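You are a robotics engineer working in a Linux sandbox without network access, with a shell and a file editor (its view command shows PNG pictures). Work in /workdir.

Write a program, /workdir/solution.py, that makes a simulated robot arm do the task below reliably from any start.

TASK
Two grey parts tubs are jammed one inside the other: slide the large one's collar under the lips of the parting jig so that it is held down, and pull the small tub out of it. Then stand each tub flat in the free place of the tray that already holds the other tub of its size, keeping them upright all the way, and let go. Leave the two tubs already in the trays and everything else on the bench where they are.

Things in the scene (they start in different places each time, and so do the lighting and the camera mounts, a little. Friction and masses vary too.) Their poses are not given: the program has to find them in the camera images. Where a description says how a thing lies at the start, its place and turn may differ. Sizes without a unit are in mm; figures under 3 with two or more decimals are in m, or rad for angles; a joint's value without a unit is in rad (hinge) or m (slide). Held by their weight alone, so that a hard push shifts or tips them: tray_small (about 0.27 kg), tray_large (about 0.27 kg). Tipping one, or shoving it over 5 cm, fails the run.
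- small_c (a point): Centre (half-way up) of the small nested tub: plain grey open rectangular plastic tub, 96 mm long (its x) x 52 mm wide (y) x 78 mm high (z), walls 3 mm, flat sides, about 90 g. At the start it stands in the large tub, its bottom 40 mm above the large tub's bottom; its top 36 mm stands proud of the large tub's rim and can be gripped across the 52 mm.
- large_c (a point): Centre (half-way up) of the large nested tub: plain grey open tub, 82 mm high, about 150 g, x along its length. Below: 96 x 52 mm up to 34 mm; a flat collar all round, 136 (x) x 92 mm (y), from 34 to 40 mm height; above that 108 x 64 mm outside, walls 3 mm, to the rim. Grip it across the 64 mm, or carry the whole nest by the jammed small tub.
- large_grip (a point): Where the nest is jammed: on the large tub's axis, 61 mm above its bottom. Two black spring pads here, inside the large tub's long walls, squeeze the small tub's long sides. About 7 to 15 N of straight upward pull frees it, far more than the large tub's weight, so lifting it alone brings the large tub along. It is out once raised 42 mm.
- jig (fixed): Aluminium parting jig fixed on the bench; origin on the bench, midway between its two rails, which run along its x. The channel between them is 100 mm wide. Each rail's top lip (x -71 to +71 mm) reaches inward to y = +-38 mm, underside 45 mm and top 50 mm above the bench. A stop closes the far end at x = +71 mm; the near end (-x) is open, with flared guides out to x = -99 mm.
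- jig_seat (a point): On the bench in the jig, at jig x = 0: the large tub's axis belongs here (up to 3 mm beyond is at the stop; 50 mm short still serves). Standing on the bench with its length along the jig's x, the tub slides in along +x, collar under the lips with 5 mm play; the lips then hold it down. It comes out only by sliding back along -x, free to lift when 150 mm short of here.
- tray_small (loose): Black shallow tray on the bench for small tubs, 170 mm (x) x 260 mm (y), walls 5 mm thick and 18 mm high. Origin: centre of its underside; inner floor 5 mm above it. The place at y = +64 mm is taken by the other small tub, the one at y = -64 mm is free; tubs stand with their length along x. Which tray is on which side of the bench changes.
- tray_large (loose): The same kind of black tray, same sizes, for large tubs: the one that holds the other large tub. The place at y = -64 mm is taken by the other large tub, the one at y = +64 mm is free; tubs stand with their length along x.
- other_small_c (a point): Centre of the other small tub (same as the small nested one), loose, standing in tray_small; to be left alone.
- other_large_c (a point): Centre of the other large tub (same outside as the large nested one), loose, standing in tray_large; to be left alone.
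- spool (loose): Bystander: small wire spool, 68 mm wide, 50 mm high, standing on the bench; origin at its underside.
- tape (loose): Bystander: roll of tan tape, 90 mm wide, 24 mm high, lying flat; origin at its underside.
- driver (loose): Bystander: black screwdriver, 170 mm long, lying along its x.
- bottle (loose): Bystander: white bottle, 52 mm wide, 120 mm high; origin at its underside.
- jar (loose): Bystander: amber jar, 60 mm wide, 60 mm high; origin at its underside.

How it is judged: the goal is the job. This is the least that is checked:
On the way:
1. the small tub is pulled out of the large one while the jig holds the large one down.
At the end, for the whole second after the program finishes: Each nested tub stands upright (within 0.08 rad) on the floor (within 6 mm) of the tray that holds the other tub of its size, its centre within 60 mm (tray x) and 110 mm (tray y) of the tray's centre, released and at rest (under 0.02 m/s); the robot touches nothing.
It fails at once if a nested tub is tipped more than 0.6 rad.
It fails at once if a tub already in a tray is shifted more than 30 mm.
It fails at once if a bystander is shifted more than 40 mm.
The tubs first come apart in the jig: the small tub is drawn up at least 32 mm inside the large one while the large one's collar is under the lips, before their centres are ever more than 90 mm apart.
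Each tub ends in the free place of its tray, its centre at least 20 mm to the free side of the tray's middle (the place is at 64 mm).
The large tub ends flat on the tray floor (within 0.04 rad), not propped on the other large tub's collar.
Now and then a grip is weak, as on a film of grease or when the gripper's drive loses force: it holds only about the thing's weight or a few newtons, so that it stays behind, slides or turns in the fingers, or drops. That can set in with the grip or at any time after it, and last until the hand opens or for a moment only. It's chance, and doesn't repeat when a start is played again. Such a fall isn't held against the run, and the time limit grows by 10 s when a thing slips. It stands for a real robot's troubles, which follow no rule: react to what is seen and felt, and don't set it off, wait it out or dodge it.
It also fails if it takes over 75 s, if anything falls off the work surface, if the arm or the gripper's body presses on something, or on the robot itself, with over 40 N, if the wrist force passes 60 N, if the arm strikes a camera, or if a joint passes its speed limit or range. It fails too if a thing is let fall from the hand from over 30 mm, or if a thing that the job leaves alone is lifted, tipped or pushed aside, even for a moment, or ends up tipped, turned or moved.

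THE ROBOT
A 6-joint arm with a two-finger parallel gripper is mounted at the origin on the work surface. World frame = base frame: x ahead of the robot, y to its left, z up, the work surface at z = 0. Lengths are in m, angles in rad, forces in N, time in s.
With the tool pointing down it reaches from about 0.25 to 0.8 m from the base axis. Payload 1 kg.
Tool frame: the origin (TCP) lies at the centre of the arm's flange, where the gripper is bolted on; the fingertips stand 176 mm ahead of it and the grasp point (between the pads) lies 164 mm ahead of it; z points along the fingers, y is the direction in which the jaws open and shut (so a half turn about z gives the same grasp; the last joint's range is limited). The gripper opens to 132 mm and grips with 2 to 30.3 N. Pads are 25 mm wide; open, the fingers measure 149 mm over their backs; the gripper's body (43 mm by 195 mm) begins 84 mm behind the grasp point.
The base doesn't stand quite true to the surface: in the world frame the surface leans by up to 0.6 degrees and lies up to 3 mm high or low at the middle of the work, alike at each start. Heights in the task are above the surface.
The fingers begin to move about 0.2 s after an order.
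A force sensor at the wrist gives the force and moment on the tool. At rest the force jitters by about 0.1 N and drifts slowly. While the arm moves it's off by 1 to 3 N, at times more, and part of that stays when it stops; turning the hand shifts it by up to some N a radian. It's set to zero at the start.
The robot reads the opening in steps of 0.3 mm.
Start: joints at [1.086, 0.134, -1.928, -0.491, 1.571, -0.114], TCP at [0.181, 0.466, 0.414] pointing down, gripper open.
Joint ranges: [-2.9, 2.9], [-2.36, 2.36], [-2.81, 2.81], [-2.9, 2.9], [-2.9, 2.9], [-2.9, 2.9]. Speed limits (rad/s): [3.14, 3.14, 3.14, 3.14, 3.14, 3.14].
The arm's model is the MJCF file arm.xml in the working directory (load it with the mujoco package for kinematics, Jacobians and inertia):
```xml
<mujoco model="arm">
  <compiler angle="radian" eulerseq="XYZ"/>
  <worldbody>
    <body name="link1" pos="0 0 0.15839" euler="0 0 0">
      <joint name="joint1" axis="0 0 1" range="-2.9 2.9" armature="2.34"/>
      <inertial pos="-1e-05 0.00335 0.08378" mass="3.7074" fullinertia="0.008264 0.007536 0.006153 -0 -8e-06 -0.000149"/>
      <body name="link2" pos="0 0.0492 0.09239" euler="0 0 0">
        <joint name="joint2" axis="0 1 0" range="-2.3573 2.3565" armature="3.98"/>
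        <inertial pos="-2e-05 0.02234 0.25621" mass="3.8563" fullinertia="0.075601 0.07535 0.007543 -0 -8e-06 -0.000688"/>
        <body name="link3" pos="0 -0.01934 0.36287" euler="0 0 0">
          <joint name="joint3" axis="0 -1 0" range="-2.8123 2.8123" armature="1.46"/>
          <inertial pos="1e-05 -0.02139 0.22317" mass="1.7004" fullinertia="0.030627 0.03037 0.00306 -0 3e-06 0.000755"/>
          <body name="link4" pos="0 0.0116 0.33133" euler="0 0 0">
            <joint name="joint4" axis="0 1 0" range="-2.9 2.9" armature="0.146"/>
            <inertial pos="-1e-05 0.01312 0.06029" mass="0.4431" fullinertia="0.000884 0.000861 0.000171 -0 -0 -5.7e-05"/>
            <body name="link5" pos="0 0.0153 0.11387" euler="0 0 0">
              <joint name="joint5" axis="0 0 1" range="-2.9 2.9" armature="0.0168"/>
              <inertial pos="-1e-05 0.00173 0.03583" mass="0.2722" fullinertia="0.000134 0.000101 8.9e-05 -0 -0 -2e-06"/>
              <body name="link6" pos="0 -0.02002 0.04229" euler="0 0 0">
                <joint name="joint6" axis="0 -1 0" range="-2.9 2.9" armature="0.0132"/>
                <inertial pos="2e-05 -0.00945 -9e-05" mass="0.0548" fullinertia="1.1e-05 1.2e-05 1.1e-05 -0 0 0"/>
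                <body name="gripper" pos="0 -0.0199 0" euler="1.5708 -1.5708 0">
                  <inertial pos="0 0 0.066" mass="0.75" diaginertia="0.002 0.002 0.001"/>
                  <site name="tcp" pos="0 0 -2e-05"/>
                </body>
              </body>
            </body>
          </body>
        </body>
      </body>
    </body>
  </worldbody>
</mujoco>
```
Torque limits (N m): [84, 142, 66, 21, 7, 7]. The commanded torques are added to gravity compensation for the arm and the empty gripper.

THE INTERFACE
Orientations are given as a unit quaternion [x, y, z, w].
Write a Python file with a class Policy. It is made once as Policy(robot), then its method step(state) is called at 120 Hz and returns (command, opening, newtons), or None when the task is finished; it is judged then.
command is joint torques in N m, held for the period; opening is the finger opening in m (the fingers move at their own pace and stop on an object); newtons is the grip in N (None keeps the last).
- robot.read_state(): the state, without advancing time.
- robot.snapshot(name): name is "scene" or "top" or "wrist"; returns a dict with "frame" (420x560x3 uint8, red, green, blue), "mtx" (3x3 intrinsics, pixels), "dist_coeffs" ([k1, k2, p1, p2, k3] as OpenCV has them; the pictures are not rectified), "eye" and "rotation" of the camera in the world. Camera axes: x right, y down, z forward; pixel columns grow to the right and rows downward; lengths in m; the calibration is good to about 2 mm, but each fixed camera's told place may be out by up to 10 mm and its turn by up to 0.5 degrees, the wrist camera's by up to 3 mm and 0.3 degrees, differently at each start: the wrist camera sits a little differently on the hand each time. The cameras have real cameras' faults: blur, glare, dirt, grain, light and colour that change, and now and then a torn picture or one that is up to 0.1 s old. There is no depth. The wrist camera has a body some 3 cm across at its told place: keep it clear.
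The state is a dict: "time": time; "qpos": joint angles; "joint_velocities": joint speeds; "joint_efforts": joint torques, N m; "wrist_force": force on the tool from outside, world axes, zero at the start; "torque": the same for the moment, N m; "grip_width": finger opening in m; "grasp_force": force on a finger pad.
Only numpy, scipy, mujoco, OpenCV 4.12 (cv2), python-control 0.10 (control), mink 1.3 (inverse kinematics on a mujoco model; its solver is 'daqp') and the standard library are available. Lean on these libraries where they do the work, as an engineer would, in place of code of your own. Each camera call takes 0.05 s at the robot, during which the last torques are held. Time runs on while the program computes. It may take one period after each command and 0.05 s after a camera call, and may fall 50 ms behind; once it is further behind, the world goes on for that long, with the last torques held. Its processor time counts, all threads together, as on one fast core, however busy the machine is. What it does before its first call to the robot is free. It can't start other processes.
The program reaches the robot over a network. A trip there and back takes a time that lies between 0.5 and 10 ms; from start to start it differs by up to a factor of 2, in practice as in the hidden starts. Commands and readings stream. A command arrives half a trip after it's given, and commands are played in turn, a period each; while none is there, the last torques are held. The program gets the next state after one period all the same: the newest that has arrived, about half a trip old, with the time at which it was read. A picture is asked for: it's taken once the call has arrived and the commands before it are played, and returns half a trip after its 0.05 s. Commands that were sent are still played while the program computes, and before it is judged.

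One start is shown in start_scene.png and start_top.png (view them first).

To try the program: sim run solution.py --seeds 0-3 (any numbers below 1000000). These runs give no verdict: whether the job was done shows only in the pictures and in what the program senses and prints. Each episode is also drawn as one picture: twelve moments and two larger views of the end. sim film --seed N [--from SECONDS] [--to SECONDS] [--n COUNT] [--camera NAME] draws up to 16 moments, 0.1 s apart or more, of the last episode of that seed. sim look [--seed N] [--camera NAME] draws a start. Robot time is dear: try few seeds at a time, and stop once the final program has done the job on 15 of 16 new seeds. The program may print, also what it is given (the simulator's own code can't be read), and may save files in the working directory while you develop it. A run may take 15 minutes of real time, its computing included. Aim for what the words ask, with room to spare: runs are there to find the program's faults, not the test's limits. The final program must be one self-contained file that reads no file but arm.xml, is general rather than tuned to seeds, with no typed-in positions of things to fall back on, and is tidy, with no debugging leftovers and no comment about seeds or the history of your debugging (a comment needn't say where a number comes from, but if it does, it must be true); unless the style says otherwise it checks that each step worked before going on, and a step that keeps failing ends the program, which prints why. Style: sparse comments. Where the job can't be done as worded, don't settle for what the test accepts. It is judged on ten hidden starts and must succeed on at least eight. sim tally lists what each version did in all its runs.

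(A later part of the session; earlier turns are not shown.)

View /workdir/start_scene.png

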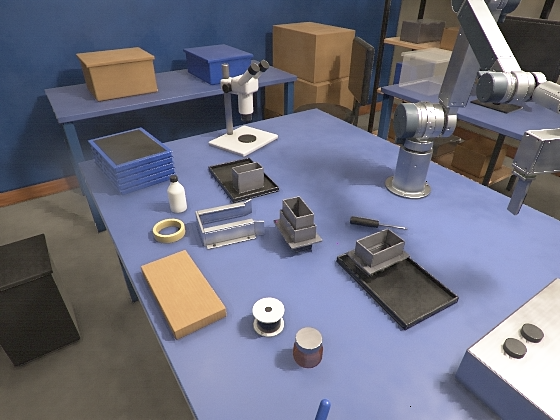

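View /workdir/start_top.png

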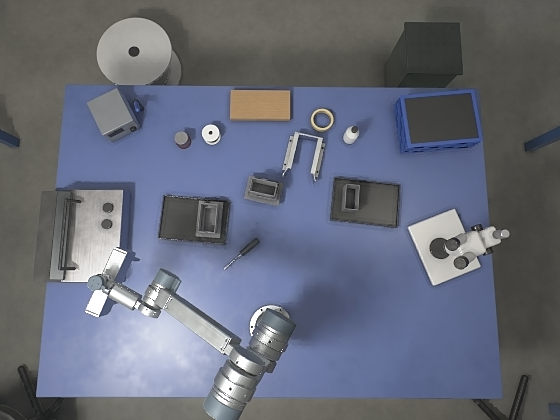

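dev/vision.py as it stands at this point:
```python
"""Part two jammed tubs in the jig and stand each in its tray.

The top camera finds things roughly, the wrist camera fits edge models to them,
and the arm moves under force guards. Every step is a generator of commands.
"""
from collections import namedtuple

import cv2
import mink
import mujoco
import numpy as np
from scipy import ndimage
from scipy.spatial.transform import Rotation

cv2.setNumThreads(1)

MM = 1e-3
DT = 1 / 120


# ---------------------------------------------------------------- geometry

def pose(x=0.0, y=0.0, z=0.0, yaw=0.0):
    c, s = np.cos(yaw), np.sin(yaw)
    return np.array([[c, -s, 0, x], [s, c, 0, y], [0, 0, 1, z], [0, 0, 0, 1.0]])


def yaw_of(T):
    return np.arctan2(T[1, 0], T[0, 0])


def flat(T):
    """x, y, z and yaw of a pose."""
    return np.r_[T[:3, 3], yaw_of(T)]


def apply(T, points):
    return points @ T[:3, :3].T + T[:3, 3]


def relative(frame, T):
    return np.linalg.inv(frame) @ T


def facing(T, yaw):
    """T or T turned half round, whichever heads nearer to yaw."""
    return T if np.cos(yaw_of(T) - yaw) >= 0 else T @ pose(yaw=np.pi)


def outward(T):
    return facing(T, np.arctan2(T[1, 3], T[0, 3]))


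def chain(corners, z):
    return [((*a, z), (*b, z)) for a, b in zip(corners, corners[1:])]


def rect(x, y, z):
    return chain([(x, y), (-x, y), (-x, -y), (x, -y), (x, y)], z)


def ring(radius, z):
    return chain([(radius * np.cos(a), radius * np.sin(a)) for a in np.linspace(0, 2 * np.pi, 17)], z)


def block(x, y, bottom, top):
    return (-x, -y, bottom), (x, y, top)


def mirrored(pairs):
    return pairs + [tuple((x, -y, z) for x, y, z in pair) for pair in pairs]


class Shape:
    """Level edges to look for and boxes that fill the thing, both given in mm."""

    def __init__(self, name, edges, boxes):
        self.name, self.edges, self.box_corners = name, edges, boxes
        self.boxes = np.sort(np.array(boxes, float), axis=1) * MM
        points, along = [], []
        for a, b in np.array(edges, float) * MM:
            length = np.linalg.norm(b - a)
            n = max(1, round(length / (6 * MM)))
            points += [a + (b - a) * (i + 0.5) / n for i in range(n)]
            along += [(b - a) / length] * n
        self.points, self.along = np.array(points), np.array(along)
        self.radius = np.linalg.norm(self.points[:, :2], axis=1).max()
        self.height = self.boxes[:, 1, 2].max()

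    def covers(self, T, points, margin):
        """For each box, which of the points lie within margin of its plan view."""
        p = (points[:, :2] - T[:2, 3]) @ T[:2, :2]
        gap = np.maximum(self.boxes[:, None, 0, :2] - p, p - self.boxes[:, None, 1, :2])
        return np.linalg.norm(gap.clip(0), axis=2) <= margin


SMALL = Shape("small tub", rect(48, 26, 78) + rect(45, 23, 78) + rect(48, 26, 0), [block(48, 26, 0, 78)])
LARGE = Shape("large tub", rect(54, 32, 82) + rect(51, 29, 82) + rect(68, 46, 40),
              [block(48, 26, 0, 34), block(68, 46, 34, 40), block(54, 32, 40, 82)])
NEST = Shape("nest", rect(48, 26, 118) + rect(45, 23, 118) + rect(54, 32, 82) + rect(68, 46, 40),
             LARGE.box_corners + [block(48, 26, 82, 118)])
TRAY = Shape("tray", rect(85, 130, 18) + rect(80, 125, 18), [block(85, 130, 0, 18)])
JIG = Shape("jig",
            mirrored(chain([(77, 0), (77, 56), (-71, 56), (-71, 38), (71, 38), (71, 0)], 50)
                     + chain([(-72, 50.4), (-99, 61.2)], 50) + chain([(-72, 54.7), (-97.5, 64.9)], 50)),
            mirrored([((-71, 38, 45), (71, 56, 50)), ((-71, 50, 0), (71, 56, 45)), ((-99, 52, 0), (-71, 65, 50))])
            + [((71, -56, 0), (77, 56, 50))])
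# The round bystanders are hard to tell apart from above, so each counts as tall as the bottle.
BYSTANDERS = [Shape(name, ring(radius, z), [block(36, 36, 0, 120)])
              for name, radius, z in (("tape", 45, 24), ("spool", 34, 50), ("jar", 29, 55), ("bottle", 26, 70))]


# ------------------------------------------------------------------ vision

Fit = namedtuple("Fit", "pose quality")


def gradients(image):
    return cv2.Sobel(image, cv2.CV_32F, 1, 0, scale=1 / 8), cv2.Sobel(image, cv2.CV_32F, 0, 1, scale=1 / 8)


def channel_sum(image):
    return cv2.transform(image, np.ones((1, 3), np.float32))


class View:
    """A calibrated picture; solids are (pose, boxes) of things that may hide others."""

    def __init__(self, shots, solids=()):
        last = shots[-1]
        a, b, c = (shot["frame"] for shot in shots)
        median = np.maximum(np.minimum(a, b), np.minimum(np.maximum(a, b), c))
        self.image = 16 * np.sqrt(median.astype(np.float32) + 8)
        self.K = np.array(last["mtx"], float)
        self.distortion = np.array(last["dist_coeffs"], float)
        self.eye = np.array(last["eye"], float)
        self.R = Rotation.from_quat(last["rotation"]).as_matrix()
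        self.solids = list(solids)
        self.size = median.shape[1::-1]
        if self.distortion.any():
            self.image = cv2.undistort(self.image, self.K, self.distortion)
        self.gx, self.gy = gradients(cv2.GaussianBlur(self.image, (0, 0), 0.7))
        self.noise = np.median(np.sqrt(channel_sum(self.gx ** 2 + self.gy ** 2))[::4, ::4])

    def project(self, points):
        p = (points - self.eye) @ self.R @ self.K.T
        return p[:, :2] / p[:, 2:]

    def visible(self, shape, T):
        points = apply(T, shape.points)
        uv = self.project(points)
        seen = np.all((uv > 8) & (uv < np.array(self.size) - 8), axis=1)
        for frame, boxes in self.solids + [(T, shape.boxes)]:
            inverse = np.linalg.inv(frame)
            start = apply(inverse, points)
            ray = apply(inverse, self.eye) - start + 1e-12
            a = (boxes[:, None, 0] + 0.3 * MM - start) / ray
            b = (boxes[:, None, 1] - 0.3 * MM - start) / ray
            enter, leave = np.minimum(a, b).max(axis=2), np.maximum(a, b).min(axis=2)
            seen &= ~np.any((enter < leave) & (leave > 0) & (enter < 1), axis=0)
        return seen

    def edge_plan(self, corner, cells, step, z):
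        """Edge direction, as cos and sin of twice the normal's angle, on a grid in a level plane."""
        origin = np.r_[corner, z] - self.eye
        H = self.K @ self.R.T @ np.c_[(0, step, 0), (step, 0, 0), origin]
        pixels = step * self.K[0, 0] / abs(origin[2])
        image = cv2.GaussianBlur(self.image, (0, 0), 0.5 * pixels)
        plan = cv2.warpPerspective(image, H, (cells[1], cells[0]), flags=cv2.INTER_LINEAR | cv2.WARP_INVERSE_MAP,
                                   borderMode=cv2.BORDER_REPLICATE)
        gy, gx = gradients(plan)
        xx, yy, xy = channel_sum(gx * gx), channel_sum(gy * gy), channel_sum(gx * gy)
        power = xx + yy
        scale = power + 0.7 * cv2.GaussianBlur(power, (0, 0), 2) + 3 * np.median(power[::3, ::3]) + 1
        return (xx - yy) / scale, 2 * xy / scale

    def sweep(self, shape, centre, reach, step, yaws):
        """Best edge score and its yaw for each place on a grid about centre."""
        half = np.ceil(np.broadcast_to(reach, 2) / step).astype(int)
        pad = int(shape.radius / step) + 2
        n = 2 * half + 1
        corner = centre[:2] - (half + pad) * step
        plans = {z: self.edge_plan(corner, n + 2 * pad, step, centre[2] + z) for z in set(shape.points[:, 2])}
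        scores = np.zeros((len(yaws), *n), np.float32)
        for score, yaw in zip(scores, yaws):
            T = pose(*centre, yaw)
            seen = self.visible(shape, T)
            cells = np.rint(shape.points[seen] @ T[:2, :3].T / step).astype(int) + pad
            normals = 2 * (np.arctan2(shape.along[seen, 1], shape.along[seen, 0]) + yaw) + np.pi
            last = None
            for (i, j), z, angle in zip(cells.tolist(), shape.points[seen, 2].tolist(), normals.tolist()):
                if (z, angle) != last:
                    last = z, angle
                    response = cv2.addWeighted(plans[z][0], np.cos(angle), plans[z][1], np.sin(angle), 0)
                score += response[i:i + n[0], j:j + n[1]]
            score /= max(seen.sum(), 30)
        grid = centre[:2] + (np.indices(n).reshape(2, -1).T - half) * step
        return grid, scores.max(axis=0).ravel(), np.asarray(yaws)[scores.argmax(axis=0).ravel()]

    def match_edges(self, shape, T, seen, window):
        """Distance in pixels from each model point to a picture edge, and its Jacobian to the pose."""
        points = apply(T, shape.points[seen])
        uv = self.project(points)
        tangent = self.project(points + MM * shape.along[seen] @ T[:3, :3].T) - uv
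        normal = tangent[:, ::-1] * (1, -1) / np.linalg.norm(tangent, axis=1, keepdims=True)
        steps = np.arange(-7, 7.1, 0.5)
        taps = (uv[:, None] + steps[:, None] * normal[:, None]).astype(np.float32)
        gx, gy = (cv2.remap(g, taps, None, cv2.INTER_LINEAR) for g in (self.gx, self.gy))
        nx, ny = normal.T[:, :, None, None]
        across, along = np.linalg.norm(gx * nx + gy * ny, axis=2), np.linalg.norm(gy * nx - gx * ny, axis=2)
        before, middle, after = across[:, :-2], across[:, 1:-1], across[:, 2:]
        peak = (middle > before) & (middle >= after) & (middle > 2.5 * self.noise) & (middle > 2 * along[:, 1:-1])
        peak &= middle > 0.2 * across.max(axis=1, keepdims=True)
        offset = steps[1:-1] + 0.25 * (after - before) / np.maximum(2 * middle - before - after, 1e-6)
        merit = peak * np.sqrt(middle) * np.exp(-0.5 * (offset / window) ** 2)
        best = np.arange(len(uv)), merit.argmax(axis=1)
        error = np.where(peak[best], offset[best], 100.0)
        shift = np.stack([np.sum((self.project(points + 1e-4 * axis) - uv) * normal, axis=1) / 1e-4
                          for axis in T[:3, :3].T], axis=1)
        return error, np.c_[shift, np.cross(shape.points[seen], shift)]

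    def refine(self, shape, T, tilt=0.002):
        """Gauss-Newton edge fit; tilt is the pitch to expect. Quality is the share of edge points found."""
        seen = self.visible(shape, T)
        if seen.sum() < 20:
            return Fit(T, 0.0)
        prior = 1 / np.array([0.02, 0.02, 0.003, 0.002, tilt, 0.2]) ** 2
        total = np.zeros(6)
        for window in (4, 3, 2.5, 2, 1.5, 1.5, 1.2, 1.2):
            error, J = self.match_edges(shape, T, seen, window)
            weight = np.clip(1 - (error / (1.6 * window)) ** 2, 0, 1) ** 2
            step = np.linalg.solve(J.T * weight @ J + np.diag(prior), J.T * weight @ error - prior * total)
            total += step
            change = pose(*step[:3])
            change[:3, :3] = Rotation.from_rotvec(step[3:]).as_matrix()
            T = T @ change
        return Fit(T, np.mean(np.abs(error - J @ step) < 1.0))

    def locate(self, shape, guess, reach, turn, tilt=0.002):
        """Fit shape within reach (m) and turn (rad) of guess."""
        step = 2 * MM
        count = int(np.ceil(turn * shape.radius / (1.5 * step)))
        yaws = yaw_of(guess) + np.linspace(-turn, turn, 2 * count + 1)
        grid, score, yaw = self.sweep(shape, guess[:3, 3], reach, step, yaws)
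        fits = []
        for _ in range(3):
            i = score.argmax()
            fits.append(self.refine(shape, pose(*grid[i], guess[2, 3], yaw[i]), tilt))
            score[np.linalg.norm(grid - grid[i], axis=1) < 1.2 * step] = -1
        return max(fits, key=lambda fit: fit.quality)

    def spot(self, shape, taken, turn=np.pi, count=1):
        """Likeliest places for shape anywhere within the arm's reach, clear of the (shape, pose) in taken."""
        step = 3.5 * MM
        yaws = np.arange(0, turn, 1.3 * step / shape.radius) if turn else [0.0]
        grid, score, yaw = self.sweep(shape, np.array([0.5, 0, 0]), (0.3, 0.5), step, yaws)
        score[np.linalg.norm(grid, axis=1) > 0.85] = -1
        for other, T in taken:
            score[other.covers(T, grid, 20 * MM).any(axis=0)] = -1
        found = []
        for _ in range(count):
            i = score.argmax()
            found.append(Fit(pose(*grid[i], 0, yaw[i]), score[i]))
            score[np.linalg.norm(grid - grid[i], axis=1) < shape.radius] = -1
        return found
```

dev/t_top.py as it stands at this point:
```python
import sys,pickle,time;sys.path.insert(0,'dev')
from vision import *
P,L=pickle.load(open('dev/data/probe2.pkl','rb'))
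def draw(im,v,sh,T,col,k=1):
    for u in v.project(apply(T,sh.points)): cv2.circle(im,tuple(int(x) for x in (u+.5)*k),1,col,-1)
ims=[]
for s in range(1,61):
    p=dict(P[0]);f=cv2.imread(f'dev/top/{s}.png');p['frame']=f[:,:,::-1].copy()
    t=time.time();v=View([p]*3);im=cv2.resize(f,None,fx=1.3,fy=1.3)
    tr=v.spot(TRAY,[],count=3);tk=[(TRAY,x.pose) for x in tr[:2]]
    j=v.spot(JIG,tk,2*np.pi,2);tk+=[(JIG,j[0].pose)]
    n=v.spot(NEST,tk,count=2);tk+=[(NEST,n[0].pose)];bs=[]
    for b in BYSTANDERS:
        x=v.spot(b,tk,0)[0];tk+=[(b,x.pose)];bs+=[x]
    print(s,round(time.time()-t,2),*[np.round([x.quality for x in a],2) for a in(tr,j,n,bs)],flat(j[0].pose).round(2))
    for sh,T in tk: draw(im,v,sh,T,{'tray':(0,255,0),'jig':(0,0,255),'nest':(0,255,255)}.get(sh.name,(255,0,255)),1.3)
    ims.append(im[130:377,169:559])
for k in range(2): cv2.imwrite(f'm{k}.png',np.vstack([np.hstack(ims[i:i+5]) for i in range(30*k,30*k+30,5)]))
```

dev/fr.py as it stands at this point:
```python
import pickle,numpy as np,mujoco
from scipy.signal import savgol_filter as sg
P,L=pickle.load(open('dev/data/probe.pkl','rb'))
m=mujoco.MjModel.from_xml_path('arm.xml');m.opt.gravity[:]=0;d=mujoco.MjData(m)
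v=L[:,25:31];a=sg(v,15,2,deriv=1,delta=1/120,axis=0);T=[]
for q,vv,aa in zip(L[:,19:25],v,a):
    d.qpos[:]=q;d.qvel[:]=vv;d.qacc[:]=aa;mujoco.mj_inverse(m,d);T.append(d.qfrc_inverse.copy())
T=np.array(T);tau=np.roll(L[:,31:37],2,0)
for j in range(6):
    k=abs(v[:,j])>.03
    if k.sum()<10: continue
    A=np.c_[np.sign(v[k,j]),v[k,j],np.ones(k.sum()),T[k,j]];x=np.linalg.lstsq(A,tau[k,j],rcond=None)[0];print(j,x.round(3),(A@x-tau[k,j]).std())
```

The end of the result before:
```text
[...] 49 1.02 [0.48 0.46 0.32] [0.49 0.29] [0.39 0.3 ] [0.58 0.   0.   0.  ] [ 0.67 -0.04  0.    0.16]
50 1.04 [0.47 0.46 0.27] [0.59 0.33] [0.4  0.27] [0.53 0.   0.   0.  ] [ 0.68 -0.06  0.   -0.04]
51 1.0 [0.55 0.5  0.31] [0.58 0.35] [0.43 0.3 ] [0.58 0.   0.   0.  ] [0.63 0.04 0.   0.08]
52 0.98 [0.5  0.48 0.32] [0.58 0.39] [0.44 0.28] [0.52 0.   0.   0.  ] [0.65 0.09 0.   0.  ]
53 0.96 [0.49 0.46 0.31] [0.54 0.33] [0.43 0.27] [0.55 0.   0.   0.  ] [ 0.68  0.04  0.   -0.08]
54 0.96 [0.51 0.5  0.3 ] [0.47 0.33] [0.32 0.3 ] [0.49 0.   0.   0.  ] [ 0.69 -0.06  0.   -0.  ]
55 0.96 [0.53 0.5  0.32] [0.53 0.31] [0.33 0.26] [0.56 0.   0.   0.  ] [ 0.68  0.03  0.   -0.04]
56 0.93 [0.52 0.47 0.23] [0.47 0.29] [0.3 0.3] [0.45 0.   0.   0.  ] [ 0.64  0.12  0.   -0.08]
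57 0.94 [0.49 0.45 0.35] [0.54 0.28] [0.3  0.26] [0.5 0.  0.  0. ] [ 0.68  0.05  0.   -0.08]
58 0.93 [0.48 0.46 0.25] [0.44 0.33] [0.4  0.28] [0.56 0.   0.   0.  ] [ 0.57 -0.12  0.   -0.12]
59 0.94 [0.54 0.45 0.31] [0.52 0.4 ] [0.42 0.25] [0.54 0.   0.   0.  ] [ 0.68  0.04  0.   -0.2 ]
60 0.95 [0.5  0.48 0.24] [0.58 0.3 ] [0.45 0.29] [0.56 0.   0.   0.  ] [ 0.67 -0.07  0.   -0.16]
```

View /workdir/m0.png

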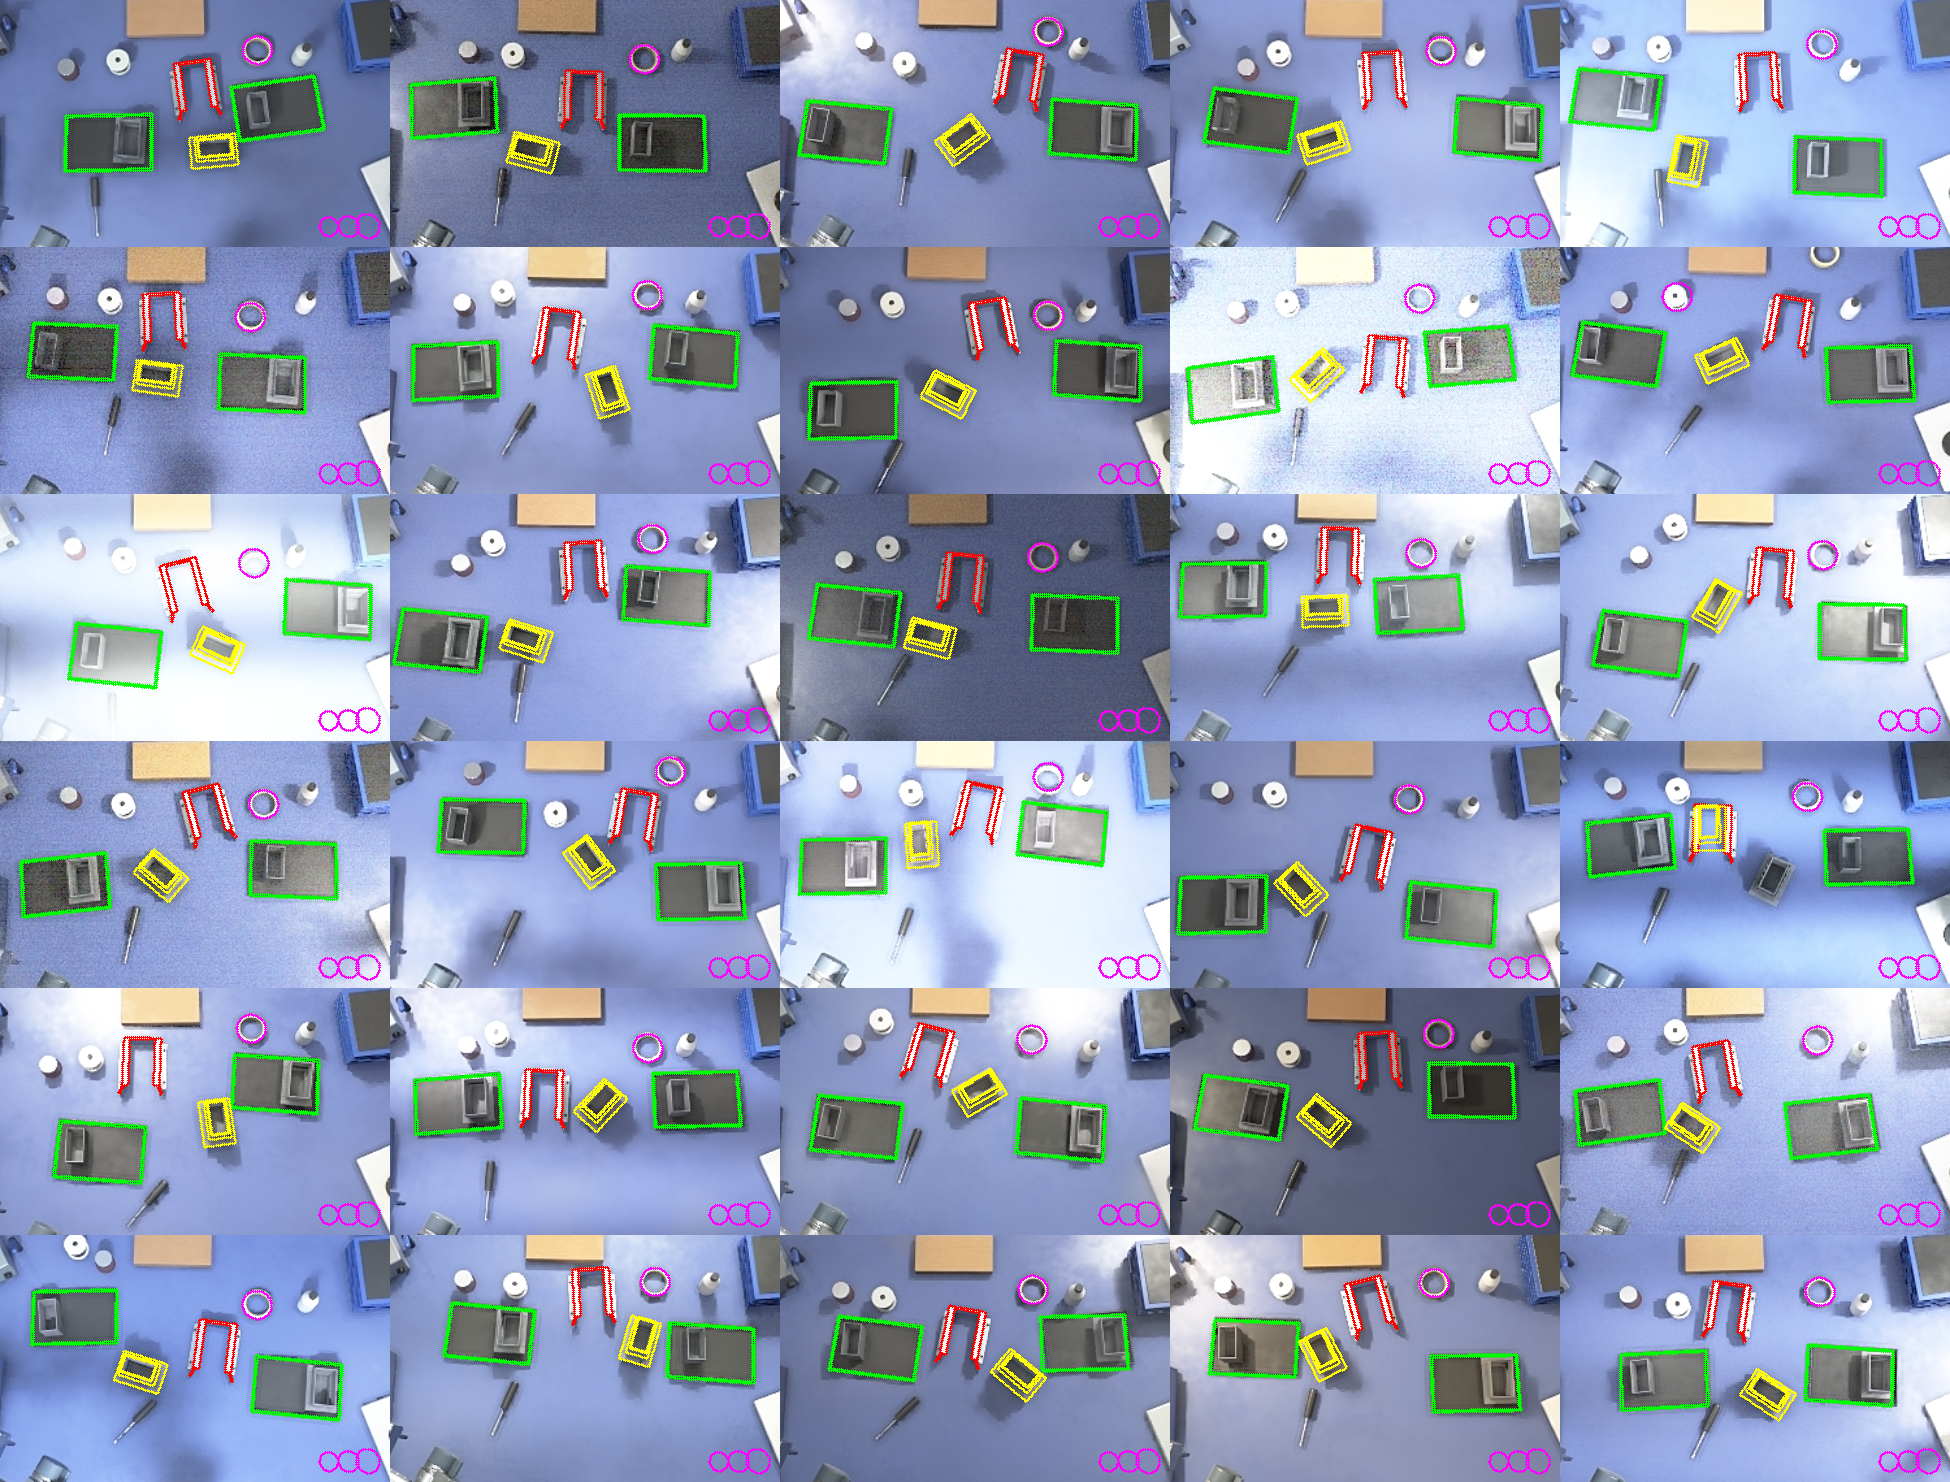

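```bash
cd /workdir; python - <<'E'
s=open('dev/vision.py').read()
s=s.replace('''    def covers(self, T, points, margin):
        """For each box, which of the points lie within margin of its plan view."""
        p = (points[:, :2] - T[:2, 3]) @ T[:2, :2]
        gap = np.maximum(self.boxes[:, None, 0, :2] - p, p - self.boxes[:, None, 1, :2])
        return np.linalg.norm(gap.clip(0), axis=2) <= margin
''','''        self.bounds = np.array([self.boxes[:, 0].min(axis=0), self.boxes[:, 1].max(axis=0)])
''').replace("        self.height = self.boxes[:, 1, 2].max()\n\n","")
s=s.replace('''class Shape:''','''def covers(box, T, points, margin):
    """Which points lie within margin of the box, seen from above."""
    p = (points[..., :2] - T[:2, 3]) @ T[:2, :2]
    gap = np.maximum(box[0, :2] - p, p - box[1, :2]).clip(0)
    return np.hypot(gap[..., 0], gap[..., 1]) <= margin


class Shape:''')
s=s.replace("other.covers(T, grid, 20 * MM).any(axis=0)","covers(other.bounds, T, grid, 20 * MM)")
s=s.replace('''# The round bystanders are hard to tell apart from above, so each counts as tall as the bottle.
BYSTANDERS = [Shape(name, ring(radius, z), [block(36, 36, 0, 120)])''','''BYSTANDERS = [Shape(name, ring(radius, z), [block(radius, radius, 0, z)])''')
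open('dev/vision.py','w').write(s)
E
python dev/t_top.py | cut -c1-90 | awk 'NR%3==0'
cat > dev/t_w.py <<'E'
import sys,pickle,time;sys.path.insert(0,'dev')
from vision import *
np.set_printoptions(precision=4,suppress=True)
P=pickle.load(open('dev/data/probe2.pkl','rb'))[0];P1=pickle.load(open('dev/data/probe.pkl','rb'))[0]
v=View([P[0]]*3);tr=v.spot(TRAY,[],count=2);tk=[(TRAY,x.pose) for x in tr];j=v.spot(JIG,tk,2*np.pi)[0].pose;n=v.spot(NEST,tk+[(JIG,j)])[0].pose
tr=sorted([outward(t.pose) for t in tr],key=lambda T:-T[1,3])
ims=[]
for p,sh,g in[(P[3],JIG,j),(P[5],JIG,j),(P[6],JIG,j),(P[7],NEST,n),(P[8],NEST,n),(P1[4],NEST,n),(P1[7],TRAY,tr[0]),(P1[8],TRAY,tr[1]),(P1[7],LARGE,tr[0]@pose(0,-.064,.005)),(P1[7],SMALL,tr[0]@pose(0,-.064,.005)),(P1[8],SMALL,tr[1]@pose(0,.064,.005)),(P1[8],LARGE,tr[1]@pose(0,.064,.005))]:
    t=time.time();v=View([p]*3);t1=time.time();f=v.locate(sh,g,.035,.12);print(sh.name,round(t1-t,3),round(time.time()-t1,3),flat(g),flat(f.pose),round(f.quality,2),v.noise)
    im=cv2.undistort(p['frame'],v.K,v.distortion)[:,:,::-1].copy()
    for u in v.project(apply(f.pose,sh.points[v.visible(sh,f.pose)])): cv2.circle(im,tuple(int(x*16) for x in u),12,(0,0,255),-1,cv2.LINE_AA,4)
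    ims.append(im)
cv2.imwrite('m.png',np.vstack([np.hstack(ims[i:i+3]) for i in range(0,12,3)]))
E
python dev/t_w.py
```

View /workdir/m1.png

View /workdir/m.png

```text
3 0.86 [0.48 0.46 0.25] [0.58 0.29] [0.38 0.25] [0.6  0.7  0.59 0.44] [ 0.65 -0.16  0.   -
6 0.88 [0.43 0.37 0.25] [0.55 0.23] [0.3  0.25] [0.53 0.62 0.7  0.46] [0.67 0.08 0.   0.04
9 0.87 [0.43 0.37 0.24] [0.37 0.21] [0.35 0.2 ] [0.45 0.43 0.46 0.34] [ 0.53 -0.08  0.   -
12 0.87 [0.49 0.45 0.28] [0.56 0.3 ] [0.4  0.25] [0.55 0.62 0.72 0.41] [ 0.66 -0.02  0.   
15 0.87 [0.49 0.44 0.22] [0.44 0.29] [0.41 0.25] [0.47 0.62 0.7  0.43] [ 0.64 -0.07  0.   
18 0.87 [0.62 0.47 0.24] [0.45 0.33] [0.36 0.25] [0.46 0.64 0.56 0.43] [ 0.68 -0.03  0.   
21 0.9 [0.5  0.44 0.25] [0.41 0.33] [0.37 0.26] [0.59 0.65 0.65 0.46] [ 0.66  0.14  0.   -
24 0.86 [0.49 0.45 0.27] [0.62 0.34] [0.44 0.25] [0.64 0.69 0.7  0.43] [ 0.67 -0.06  0.   
27 0.88 [0.51 0.47 0.36] [0.46 0.33] [0.39 0.28] [0.55 0.63 0.69 0.39] [ 0.71 -0.04  0.   
30 0.9 [0.5  0.49 0.25] [0.59 0.33] [0.4  0.25] [0.58 0.63 0.7  0.41] [ 0.66  0.06  0.   -
33 0.87 [0.59 0.45 0.26] [0.53 0.33] [0.36 0.24] [0.54 0.53 0.67 0.46] [ 0.63 -0.12  0.   
36 0.88 [0.48 0.42 0.27] [0.5  0.36] [0.4  0.25] [0.45 0.44 0.39 0.28] [0.69 0.09 0.   0.1
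39 0.89 [0.53 0.48 0.25] [0.47 0.27] [0.41 0.22] [0.57 0.62 0.65 0.28] [0.66 0.04 0.   0.1
42 0.9 [0.51 0.49 0.29] [0.53 0.28] [0.39 0.28] [0.66 0.71 0.71 0.41] [0.67 0.12 0.   0.08
45 0.88 [0.5  0.46 0.25] [0.57 0.32] [0.41 0.22] [0.44 0.4  0.42 0.29] [ 0.66 -0.1   0.   
48 0.86 [0.52 0.5  0.28] [0.61 0.3 ] [0.44 0.29] [0.58 0.66 0.43 0.41] [ 0.68 -0.09  0.   
51 0.89 [0.55 0.5  0.31] [0.58 0.35] [0.43 0.23] [0.64 0.68 0.6  0.42] [0.63 0.04 0.   0.0
54 0.91 [0.51 0.5  0.3 ] [0.47 0.33] [0.32 0.24] [0.5  0.65 0.69 0.24] [ 0.69 -0.06  0.   
57 0.89 [0.49 0.45 0.35] [0.54 0.28] [0.3  0.26] [0.53 0.6  0.66 0.45] [ 0.68  0.05  0.   
60 0.91 [0.5  0.48 0.24] [0.58 0.3 ] [0.45 0.27] [0.64 0.69 0.65 0.46] [ 0.67 -0.07  0.   
jig 0.006 0.025 [ 0.619  -0.021   0.      0.1193] [ 0.6264 -0.0363 -0.0011  0.1263] 0.91 1.3241427
jig 0.005 0.024 [ 0.619  -0.021   0.      0.1193] [ 0.6249 -0.0384 -0.001   0.1273] 0.86 1.4313639
jig 0.005 0.024 [ 0.619  -0.021   0.      0.1193] [ 0.6284 -0.0374 -0.0009  0.1284] 1.0 1.4411805
nest 0.005 0.031 [ 0.423  -0.07    0.      1.6408] [ 0.4325 -0.0864 -0.001   1.6338] 0.64 1.0557312
nest 0.005 0.029 [ 0.423  -0.07    0.      1.6408] [ 0.4281 -0.0874 -0.0012  1.6353] 0.76 0.8812349
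nest 0.005 0.028 [ 0.423  -0.07    0.      1.6408] [ 0.4304 -0.085  -0.0006  1.6348] 0.84 1.2631334
tray 0.005 0.037 [0.458  0.2415 0.     0.    ] [ 0.4703  0.2197 -0.0035 -0.0165] 0.5 0.80882686
tray 0.005 0.026 [ 0.5525 -0.266   0.      0.1184] [ 0.5647 -0.2797 -0.0003  0.1143] 0.81 0.95286644
large tub 0.005 0.025 [0.458  0.1775 0.005  0.    ] [ 0.4685  0.1607  0.0033 -0.065 ] 0.84 0.80882686
small tub 0.005 0.019 [0.458  0.1775 0.005  0.    ] [ 0.4643  0.1562  0.005  -0.0694] 0.45 0.80882686
small tub 0.005 0.017 [ 0.5449 -0.2024  0.005   0.1184] [ 0.5482 -0.2183  0.0051  0.0844] 0.91 0.95286644
large tub 0.005 0.022 [ 0.5449 -0.2024  0.005   0.1184] [ 0.5443 -0.2127  0.0077  0.1147] 0.7 0.95286644
```

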